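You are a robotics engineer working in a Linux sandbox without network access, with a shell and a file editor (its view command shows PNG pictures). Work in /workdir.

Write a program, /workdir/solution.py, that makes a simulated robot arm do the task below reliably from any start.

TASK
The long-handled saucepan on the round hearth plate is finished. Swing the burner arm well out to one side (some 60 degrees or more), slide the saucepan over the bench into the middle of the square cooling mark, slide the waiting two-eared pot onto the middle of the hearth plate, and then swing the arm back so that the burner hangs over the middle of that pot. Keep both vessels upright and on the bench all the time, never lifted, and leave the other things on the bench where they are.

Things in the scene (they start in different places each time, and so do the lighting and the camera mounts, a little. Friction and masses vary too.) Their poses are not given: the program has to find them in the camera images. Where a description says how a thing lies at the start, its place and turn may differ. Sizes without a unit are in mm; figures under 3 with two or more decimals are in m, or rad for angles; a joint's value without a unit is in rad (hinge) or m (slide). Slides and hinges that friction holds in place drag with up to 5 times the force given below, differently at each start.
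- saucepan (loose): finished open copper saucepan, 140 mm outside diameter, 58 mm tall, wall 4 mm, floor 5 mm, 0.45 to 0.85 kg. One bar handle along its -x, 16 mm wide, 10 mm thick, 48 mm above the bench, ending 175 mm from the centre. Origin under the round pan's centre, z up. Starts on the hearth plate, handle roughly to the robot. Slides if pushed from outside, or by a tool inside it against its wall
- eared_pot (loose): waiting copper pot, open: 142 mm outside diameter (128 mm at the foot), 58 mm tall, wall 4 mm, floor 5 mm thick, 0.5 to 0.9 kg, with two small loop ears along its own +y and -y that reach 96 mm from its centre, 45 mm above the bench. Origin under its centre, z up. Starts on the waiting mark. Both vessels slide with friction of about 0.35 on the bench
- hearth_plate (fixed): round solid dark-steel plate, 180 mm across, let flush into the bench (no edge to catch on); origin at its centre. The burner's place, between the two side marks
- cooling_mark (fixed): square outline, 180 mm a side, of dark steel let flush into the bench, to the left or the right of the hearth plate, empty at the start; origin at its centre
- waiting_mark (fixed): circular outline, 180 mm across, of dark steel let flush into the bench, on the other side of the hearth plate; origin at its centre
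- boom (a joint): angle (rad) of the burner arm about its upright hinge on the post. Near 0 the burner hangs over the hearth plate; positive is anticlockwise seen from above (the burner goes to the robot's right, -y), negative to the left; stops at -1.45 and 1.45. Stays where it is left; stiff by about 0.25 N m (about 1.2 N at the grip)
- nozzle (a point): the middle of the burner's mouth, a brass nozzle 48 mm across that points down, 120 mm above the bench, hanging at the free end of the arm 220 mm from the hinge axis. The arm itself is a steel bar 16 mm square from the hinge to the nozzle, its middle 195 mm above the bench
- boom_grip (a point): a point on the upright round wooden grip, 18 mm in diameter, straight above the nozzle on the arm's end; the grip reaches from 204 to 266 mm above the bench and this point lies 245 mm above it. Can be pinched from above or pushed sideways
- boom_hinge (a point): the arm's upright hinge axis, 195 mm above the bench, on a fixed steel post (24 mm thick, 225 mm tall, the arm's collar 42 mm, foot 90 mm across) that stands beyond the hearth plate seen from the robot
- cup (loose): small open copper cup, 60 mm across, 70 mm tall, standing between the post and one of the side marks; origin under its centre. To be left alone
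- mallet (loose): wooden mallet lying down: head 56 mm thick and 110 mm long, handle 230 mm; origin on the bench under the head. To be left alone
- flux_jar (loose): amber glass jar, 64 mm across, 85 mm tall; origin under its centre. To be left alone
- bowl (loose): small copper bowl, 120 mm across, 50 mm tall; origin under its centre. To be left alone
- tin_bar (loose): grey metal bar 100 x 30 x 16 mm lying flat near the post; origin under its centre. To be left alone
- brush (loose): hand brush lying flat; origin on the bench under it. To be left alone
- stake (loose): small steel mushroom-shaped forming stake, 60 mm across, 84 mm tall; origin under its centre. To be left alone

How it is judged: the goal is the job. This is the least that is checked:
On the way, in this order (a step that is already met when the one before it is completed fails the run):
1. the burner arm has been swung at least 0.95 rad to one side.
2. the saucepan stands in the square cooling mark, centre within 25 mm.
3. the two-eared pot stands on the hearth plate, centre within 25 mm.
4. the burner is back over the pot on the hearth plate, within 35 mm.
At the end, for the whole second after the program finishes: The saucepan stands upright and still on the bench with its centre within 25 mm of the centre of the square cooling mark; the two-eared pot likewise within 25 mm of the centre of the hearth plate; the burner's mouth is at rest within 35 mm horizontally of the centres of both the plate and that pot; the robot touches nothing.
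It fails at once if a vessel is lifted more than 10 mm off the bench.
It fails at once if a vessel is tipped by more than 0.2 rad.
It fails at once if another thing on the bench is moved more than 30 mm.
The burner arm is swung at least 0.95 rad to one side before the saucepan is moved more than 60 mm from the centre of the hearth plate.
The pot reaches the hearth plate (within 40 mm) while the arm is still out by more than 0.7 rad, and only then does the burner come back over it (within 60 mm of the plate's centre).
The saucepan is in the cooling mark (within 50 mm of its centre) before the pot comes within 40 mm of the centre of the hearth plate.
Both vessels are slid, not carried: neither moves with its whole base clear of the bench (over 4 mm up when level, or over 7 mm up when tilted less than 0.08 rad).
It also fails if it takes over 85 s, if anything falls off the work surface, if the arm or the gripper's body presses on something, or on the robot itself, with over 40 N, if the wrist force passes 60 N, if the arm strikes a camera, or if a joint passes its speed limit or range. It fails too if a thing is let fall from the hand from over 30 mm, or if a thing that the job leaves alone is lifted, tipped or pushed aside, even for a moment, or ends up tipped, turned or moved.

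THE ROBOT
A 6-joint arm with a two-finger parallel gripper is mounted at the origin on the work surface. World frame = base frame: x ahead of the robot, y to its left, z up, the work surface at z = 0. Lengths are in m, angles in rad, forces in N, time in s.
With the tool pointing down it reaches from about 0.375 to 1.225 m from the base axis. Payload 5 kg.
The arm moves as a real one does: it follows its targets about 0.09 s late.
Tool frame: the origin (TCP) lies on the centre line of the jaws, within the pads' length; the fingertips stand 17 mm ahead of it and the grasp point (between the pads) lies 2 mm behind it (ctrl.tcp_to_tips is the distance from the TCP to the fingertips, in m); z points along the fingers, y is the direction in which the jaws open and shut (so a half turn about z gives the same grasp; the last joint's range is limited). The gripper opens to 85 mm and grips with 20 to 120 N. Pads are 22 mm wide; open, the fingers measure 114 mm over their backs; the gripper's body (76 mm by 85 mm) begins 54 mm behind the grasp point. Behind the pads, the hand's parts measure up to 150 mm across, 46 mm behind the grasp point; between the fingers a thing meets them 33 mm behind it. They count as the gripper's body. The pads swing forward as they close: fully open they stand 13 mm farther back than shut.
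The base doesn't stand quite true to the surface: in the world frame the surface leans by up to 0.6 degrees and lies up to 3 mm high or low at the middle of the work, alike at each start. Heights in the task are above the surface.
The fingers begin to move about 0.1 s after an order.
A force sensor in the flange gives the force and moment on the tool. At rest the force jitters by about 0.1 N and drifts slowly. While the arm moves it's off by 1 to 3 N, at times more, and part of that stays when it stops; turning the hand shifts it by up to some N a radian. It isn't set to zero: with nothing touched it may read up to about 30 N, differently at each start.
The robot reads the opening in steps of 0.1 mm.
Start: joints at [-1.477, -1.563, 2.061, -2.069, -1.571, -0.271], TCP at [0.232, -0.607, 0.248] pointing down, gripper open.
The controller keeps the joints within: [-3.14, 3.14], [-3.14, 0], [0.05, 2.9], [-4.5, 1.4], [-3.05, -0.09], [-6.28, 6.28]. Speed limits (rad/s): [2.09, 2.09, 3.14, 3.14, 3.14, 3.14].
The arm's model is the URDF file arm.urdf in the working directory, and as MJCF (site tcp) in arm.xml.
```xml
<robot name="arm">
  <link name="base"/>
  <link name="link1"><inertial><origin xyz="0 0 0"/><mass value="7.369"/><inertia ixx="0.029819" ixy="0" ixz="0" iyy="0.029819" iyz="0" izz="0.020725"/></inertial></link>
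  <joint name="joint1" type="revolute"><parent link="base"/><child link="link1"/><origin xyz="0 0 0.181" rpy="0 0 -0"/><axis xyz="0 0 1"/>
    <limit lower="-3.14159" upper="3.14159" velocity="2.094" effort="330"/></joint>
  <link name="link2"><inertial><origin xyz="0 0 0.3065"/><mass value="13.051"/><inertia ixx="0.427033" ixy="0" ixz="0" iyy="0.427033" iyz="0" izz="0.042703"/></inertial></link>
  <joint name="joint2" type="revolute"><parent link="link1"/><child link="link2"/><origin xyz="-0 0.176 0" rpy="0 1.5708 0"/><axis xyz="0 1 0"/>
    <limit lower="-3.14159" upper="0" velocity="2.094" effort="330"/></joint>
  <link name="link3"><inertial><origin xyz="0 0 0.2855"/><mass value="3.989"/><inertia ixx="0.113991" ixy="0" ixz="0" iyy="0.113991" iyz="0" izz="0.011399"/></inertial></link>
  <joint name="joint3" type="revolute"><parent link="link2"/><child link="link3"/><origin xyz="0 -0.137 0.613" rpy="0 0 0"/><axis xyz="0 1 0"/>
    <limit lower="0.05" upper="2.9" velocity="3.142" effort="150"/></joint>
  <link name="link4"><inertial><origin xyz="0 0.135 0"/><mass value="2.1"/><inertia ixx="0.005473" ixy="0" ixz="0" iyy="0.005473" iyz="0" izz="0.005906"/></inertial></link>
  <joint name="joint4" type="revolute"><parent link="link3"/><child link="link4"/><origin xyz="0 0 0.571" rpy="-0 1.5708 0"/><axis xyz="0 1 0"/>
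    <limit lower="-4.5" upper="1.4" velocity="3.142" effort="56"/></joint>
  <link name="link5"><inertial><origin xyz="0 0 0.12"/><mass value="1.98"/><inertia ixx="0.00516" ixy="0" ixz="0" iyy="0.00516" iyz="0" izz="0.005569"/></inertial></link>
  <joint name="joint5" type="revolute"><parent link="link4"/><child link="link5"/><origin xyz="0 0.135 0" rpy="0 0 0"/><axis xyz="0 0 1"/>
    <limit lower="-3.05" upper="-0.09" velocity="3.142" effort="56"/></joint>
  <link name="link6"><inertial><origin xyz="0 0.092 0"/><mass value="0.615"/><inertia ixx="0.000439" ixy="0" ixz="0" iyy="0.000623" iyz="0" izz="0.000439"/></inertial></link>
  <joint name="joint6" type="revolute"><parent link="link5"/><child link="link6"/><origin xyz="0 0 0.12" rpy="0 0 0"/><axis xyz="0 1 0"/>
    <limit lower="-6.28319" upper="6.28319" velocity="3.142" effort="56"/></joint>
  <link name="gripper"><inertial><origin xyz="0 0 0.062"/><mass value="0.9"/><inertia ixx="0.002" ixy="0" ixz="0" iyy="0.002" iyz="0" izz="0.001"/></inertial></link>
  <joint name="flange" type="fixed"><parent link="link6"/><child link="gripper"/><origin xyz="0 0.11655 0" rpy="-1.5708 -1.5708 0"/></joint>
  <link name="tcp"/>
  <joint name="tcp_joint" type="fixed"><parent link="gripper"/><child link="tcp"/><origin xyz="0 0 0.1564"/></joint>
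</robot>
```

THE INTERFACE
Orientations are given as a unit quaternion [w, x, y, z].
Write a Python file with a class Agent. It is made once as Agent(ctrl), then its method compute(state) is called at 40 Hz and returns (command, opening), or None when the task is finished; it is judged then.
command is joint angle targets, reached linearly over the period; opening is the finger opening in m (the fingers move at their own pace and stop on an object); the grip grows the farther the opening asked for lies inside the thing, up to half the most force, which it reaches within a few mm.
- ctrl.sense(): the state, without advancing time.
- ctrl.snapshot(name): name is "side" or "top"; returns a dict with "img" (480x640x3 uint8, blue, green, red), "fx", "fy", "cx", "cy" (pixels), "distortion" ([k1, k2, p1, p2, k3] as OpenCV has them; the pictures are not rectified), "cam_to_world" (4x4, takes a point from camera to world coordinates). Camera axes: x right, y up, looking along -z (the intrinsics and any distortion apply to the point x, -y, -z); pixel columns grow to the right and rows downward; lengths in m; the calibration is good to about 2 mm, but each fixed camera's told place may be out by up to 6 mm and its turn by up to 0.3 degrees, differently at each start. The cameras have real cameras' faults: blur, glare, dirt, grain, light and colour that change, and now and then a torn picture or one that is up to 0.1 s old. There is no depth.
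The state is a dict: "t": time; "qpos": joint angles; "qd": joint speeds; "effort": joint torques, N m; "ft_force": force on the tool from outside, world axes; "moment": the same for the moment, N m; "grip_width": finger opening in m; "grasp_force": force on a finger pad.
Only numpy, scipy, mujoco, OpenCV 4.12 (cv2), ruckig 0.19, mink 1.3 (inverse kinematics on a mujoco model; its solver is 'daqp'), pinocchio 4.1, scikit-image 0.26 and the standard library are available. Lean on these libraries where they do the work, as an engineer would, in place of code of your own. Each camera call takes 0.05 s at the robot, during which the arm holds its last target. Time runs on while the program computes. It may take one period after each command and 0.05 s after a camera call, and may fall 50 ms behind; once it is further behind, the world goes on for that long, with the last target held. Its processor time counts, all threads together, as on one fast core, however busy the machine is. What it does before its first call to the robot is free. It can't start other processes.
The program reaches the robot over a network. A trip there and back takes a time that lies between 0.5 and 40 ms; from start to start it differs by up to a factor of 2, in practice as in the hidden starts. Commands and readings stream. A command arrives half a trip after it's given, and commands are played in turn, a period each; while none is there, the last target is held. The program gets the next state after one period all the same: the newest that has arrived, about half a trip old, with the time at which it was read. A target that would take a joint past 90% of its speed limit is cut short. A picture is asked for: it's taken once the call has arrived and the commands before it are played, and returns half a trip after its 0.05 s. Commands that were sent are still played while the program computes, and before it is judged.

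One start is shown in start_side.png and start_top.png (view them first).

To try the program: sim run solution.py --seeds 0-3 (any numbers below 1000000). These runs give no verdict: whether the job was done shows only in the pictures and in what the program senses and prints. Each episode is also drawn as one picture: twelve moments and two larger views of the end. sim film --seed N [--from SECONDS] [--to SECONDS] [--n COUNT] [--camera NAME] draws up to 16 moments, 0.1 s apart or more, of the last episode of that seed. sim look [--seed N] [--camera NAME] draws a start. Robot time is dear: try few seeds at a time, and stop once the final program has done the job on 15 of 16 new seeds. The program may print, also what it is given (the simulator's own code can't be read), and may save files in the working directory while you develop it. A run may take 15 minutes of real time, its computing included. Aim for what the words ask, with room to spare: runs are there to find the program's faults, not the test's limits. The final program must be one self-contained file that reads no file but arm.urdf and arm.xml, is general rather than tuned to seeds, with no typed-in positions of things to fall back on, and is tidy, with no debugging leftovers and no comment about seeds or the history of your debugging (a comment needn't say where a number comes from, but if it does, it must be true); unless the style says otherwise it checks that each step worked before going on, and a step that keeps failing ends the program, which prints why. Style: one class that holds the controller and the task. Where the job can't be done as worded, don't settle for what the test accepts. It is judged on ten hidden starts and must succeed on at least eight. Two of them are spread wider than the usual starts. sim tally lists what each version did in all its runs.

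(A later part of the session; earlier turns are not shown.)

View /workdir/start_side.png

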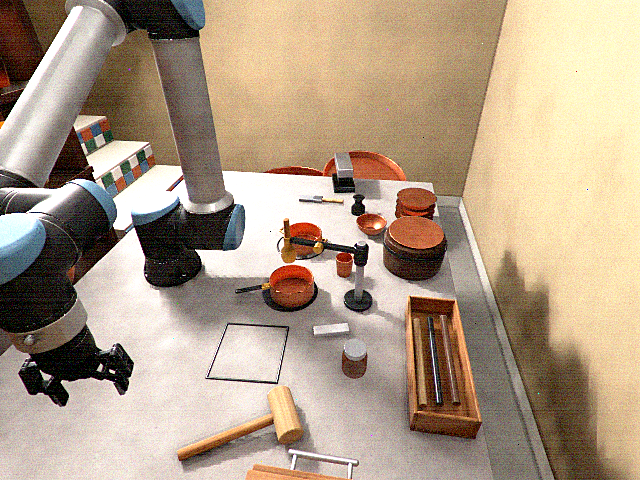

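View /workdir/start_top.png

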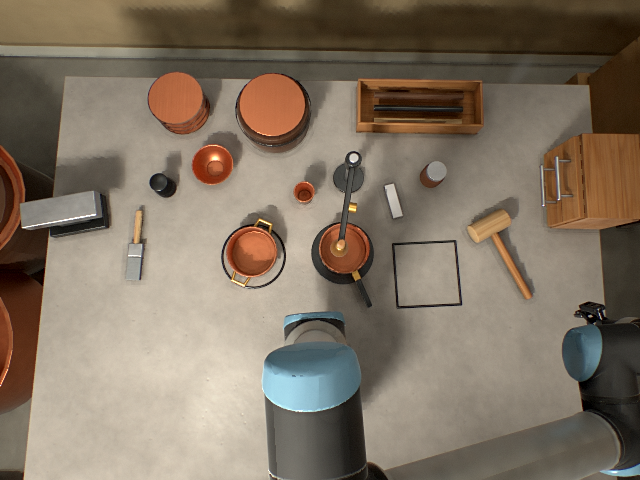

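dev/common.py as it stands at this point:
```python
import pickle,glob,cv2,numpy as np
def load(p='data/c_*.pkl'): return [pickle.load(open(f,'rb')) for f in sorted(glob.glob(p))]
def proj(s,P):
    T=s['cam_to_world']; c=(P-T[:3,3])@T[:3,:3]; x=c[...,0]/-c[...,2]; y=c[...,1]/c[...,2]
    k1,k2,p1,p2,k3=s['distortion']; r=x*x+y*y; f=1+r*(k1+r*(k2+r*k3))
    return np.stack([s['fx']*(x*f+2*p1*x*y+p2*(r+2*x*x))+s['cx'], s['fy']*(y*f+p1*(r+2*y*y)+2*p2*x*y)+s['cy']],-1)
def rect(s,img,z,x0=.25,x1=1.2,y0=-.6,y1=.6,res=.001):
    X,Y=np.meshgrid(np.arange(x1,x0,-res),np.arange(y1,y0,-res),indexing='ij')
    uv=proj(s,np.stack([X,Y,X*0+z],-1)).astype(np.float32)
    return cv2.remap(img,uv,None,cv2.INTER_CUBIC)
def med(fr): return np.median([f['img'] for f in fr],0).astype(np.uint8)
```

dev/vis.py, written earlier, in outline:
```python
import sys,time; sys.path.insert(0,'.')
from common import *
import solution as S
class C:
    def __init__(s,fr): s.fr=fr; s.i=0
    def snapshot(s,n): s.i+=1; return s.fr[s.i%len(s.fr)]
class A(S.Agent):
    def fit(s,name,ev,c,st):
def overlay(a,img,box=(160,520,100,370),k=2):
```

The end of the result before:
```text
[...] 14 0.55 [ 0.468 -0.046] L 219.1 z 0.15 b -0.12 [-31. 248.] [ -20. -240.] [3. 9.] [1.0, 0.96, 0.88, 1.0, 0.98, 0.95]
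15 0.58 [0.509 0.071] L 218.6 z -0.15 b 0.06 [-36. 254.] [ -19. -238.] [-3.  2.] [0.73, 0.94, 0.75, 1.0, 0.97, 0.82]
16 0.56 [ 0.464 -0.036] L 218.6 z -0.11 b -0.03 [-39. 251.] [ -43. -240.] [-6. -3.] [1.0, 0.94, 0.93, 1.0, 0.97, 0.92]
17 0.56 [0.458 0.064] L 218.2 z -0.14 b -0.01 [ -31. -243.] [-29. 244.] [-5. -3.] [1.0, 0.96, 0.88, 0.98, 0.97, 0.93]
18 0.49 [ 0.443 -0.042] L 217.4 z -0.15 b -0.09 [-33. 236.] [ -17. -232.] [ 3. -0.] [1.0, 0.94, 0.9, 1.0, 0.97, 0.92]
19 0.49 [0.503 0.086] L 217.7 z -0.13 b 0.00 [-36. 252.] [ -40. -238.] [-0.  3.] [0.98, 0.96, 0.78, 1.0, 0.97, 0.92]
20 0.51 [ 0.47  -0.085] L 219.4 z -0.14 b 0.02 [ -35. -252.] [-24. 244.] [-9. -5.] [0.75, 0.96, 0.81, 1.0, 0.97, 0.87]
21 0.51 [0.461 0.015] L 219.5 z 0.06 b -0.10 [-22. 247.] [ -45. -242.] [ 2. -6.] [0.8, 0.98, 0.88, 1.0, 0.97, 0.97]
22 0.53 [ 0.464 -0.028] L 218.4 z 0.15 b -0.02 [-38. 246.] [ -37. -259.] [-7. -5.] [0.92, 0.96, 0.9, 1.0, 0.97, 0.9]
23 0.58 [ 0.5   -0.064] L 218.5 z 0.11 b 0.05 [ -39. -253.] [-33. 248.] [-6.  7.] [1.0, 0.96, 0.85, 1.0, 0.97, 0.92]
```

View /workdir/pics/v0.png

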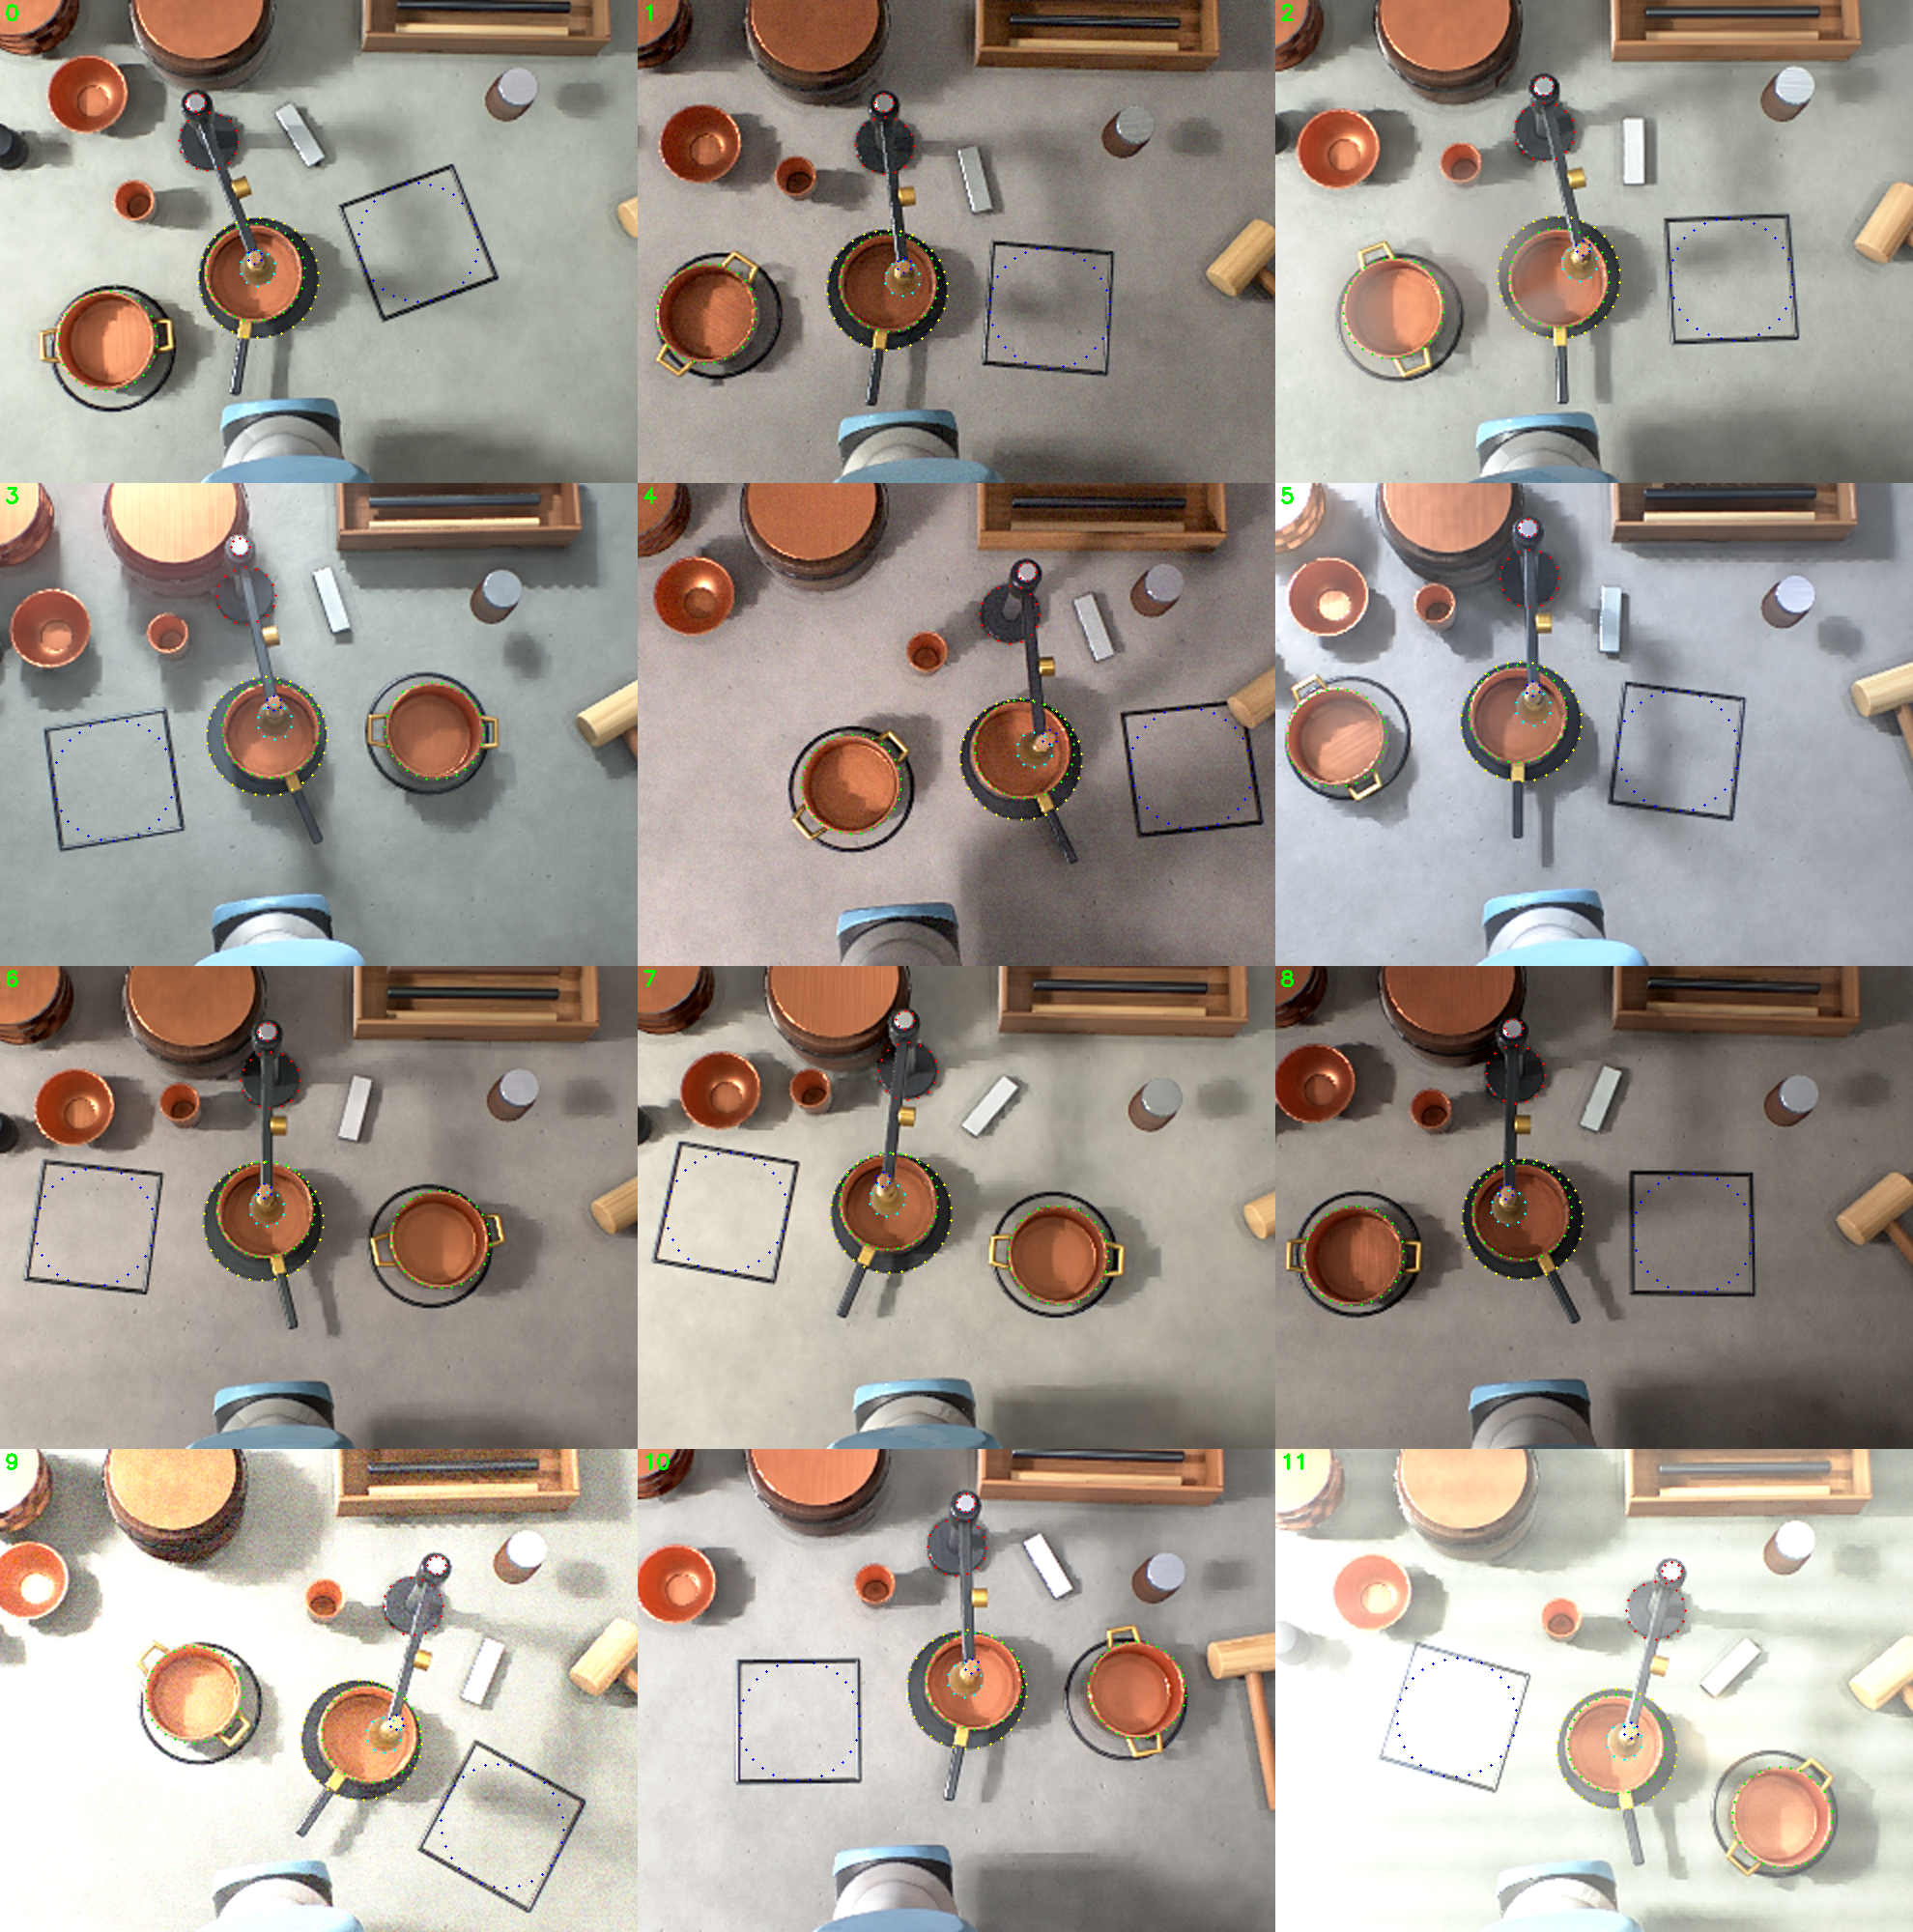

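```bash
cd /workdir; mkdir -p logs; cat > dev/tail.py <<'E'

import pickle, time
_Base = Agent
class Agent(_Base):
    def __init__(s, ctrl):
        super().__init__(ctrl); s.log=[]; s.looks=[]; s.sup={}
    def compute(s, st):
        r=super().compute(st)
        s.log.append((st['t'],*s.pose,s.opening,*st['ft_force'],st['grip_width'],st['grasp_force'],*st['qpos'],*s.arm.q,*st['moment']))
        if r is None:
            n=time.time_ns(); print('log',n); pickle.dump((np.array(s.log),s.looks),open('/workdir/logs/l_%d.pkl'%n,'wb'))
        return r
    def fit(s,name,ev,c,st):
        b=super().fit(name,ev,c,st); s.sup[name[:8]]=round(float((ev(b[None],.004)>1).mean()),2); return b
    def feel_grip(s,*a):
        r=yield from super().feel_grip(*a); print('  feel',r,'w %.4f f %.1f'%(s.state['grip_width'],s.state['grasp_force'])); return r
    def observe(s,find):
        s.sup={}
        yield from super().observe(find)
        s.looks.append(dict(cam=s.camera,square=s.square,plate=s.plate,hinge=s.hinge,boom=s.boom,boom_zero=s.boom_zero,vessels=dict(s.vessels)))
        f=lambda p:(1000*p).round(1)
        print('t %.1f boom %.3f pan-sq'%(s.state['t'],s.boom),f(s.vessels['saucepan']-s.square),'pot-pl',f(s.vessels['pot']-s.plate),'err',f(s.camera_error),list(s.sup.values()))
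E
cat solution.py dev/tail.py > dev/dbg.py; time sim run dev/dbg.py --seeds 0-1; ls pics
```

```text
seed 0: ran (45.43 s, 0.51 s of it while the program computed)
  peaks (forces smoothed over 0.04 s; joint_speed as a share of its limit): {'wrist_N': 5.38, 'joint_speed': 0.59}
  printed:
    t 0.8 boom 0.120 pan-sq [ -3.2 254. ] pot-pl [-48.5 233.3] err [0. 0.] [1.0, 0.96, 0.83, 1.0, 0.97, 0.88]
      feel True w 0.0170 f 46.6
      feel True w 0.0170 f 46.7
    t 12.0 boom 1.272 pan-sq [ -3.2 254. ] pot-pl [-48.5 232.7] err [0. 0.] [1.0, 1.0, 0.92]
    t 22.4 boom 1.272 pan-sq [3.3 3.3] pot-pl [-48.5 232.7] err [0. 0.] [1.0, 1.0, 0.83]
    t 33.2 boom 1.272 pan-sq [3.3 3.3] pot-pl [2.7 7.3] err [0. 0.] [1.0, 1.0, 0.83]
      feel True w 0.0170 f 46.8
      feel True w 0.0170 f 46.6
    t 44.1 boom -0.043 pan-sq [3.3 3.3] pot-pl [2.7 8. ] err [0. 0.] [1.0, 0.97, 0.95]
    Done at 44.1 s. Seen off centre: saucepan 5 mm, pot 8 mm, burner 4 mm.
    log 1799215820015006390
seed 1: ran (45.83 s, 0.35 s of it while the program computed)
  peaks (forces smoothed over 0.04 s; joint_speed as a share of its limit): {'wrist_N': 6.76, 'joint_speed': 0.59}
  printed:
    t 0.7 boom 0.057 pan-sq [  62.3 -235.8] pot-pl [  -6.3 -241.8] err [0. 0.] [1.0, 0.94, 0.67, 1.0, 0.97, 0.65]
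      feel True w 0.0170 f 46.6
      feel True w 0.0170 f 46.7
    t 12.2 boom 1.215 pan-sq [  62.3 -235.8] pot-pl [  -6.3 -241.8] err [0. 0.] [1.0, 1.0, 0.53]
    t 23.3 boom 1.215 pan-sq [-4.  8.] pot-pl [  -6.3 -241.8] err [0. 0.] [0.97, 1.0, 0.55]
    t 33.6 boom 1.215 pan-sq [-4.  8.] pot-pl [-5.3  2.7] err [0. 0.] [0.97, 1.0, 0.53]
      feel True w 0.0170 f 46.8
      feel True w 0.0170 f 46.6
    t 44.5 boom -0.065 pan-sq [-4.7  8. ] pot-pl [-4.7  3.3] err [0. 0.] [0.95, 0.97, 0.63]
    Done at 44.5 s. Seen off centre: saucepan 9 mm, pot 6 mm, burner 11 mm.
    log 1799215819126445603
seed 0 drawn, picture: /workdir/pics/film_26_0.png
seed 1 drawn, picture: /workdir/pics/film_26_1.png
2 run
film_26_0.png
film_26_1.png
m_side0.png
m_side12.png
m_top0.png
m_top12.png
r.png
s.png
v0.png
v12.png
z.png

real	0m56.334s
user	0m0.030s
sys	0m0.008s
```

View /workdir/pics/film_26_0.png

View /workdir/pics/film_26_1.png

```bash
cd /workdir; cat > dev/plot.py <<'E'
import sys; from common import *
rows=[]
for f in sys.argv[1:]:
    L,looks=pickle.load(open(f,'rb')); im=np.full((400,1900,3),255,np.uint8)
    X=(L[:,0]*1900/L[-1,0])
    for k in range(-10,11,2): cv2.line(im,(0,200-k*18),(1900,200-k*18),(225,225,225))
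    for t in range(0,int(L[-1,0]),2): cv2.putText(im,str(t),(int(t*1900/L[-1,0]),395),0,.4,(0,0,0))
    def pl(y,c): cv2.polylines(im,[np.c_[X,200-y*18].astype(np.int32)],False,c)
    for j,c in enumerate([(0,0,255),(0,160,0),(255,0,0)]): pl(L[:,6+j]-L[0,6+j],c)
    pl(L[:,3]*30,(0,0,0)); pl(-L[:,9]*150,(200,0,200))
    rows.append(im)
cv2.imwrite('pics/p.png',np.vstack(rows))
E
python dev/plot.py logs/*; sim film --seed 0 --from 14 --to 21 --n 12 --camera side
```

View /workdir/pics/p.png

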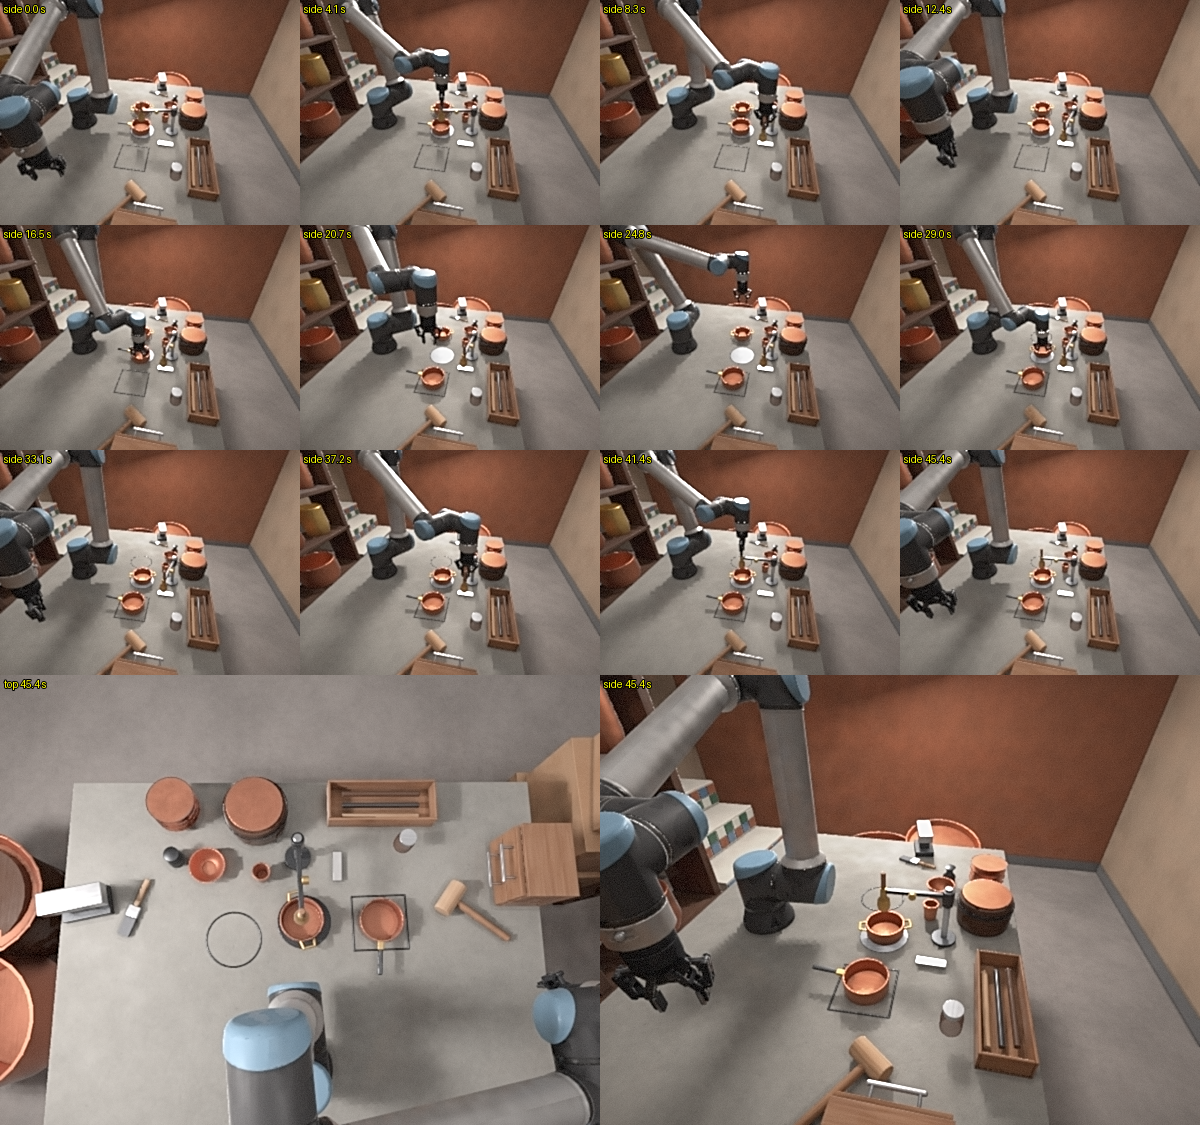

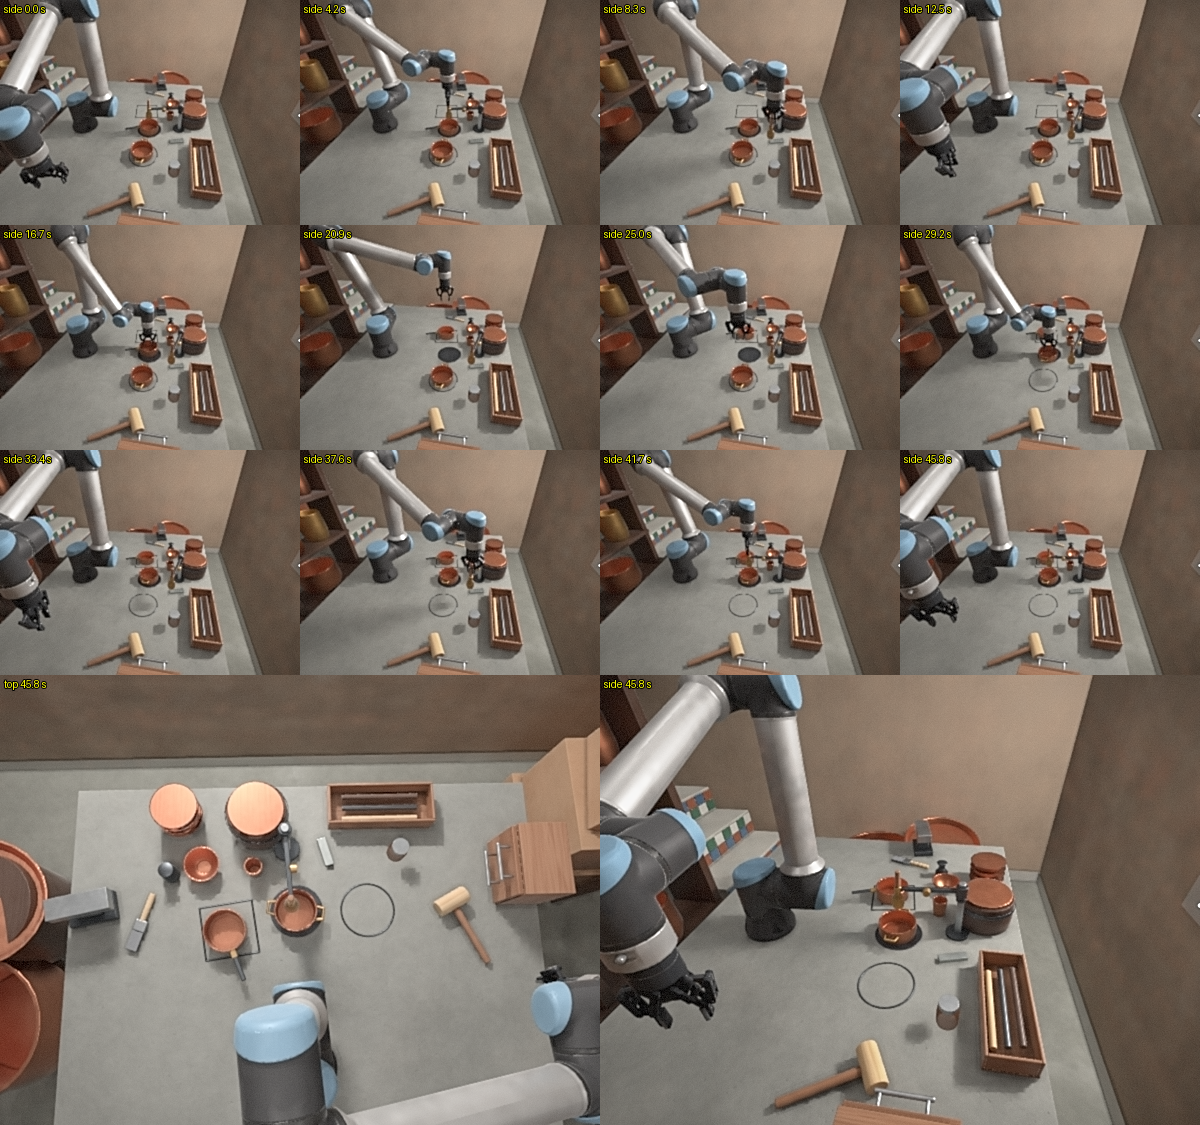

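```text
picture: /workdir/pics/part_0_0.png
```

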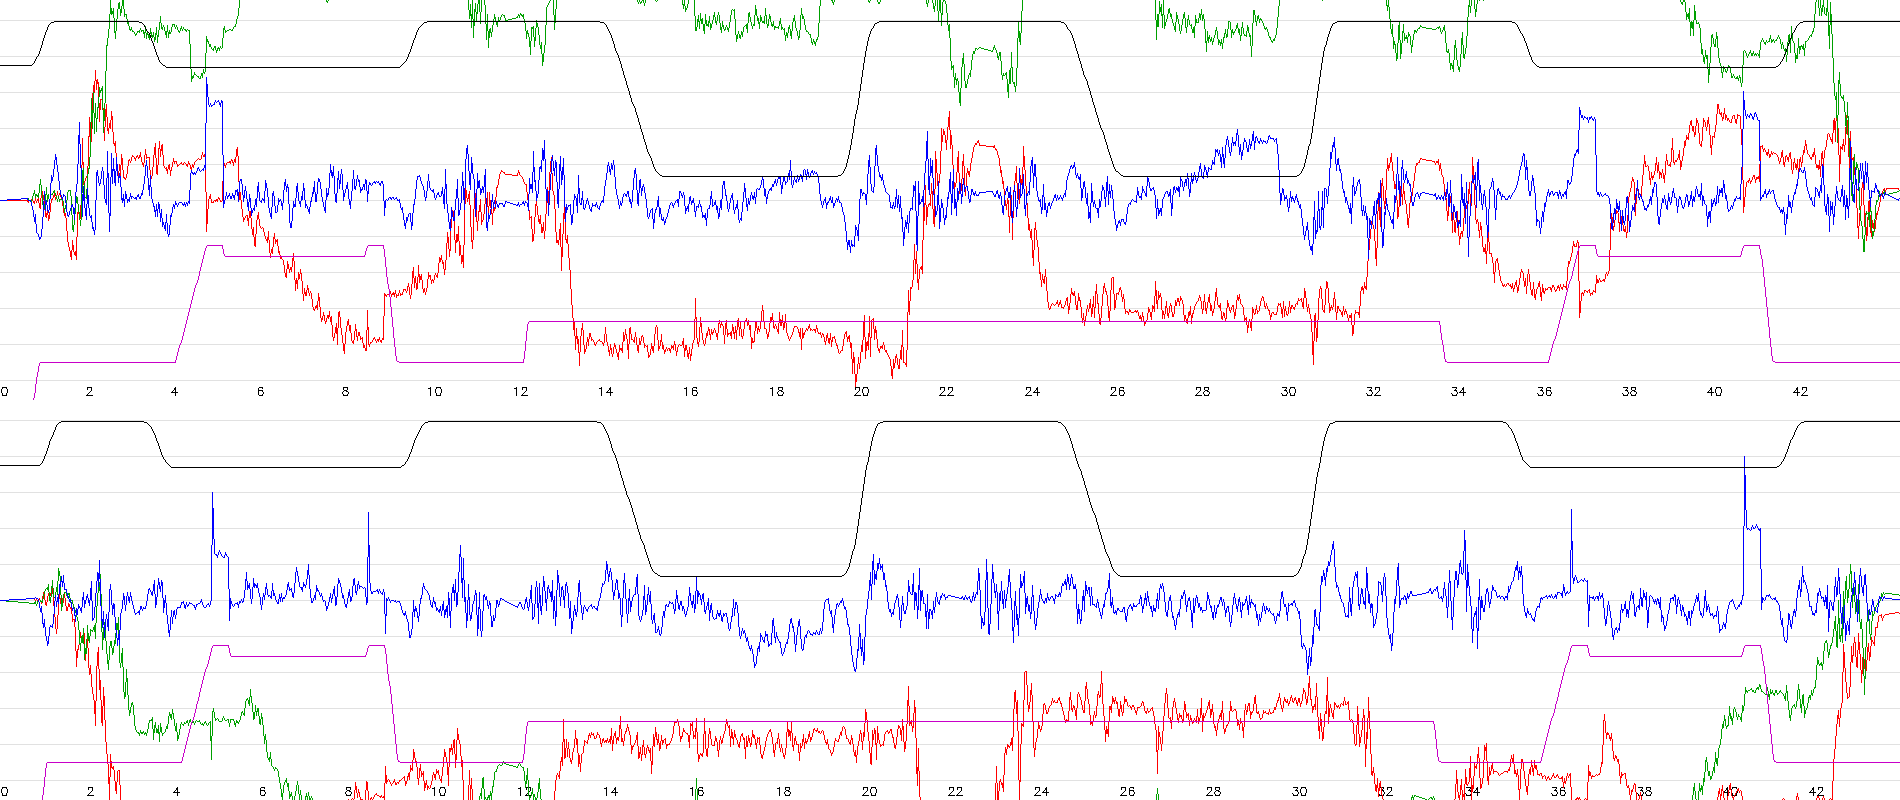

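```bash
cd /workdir; cat > dev/ov.py <<'E'
from vis import *
rows=[]
for f in sys.argv[1:]:
    L,looks=pickle.load(open(f,'rb')); ims=[]
    for lk in (looks[0],looks[1],looks[-1]):
        a=A(None); a.__dict__.update(lk); a.camera=lk['cam']
        u,v=a.pixels(a.plate[None],0); u=int(u[0]);v=int(v[0])
        ims.append(overlay(a,lk['cam']['img'],(u-50,u+110,v-130,v+45),4))
    rows.append(np.hstack(ims))
    c,s=np.cos(L[:,4]),np.sin(L[:,4]); F=np.c_[c*L[:,6]+s*L[:,7],-s*L[:,6]+c*L[:,7],L[:,8]]
    print(np.ptp(F,axis=0),np.ptp(L[:,6:9],axis=0),F[0]); print(F[160:380:20].round(1).T)
cv2.imwrite('pics/o.png',np.vstack(rows))
E
python dev/ov.py logs/*
```

View /workdir/pics/o.png

View /workdir/pics/part_0_0.png

```text
[14.98376357 15.68261221 10.01085381] [17.57086825 19.52744235 10.01085381] [ 2.28867795 10.33844971 -4.67471988]
[[ 4.3  2.3 -2.6 -2.2 -3.2 -5.5 -5.6 -5.9 -4.9 -4.1 -4.4]
 [ 3.1  1.3  2.2  1.   0.3  0.4 -0.6  0.5  1.2  1.8  2. ]
 [-3.   0.8 -3.7 -4.8 -5.2 -3.8 -5.3 -4.  -4.8 -4.5 -5.4]]
[14.87993372 13.07209061 12.11515679] [17.4721908  24.79514053 12.11515679] [ -9.22847034  -8.05959341 -18.11212151]
[[ -5.3  -5.9  -6.8  -7.   -5.7  -4.6  -4.5  -3.3  -3.5  -2.5  -2.3]
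 [ -5.5  -7.5  -5.9  -7.9  -6.8  -5.4  -5.1  -7.   -7.5  -8.4  -8.1]
 [-18.5 -15.7 -17.2 -17.9 -17.9 -18.1 -18.4 -17.8 -17.7 -18.2 -18. ]]
```

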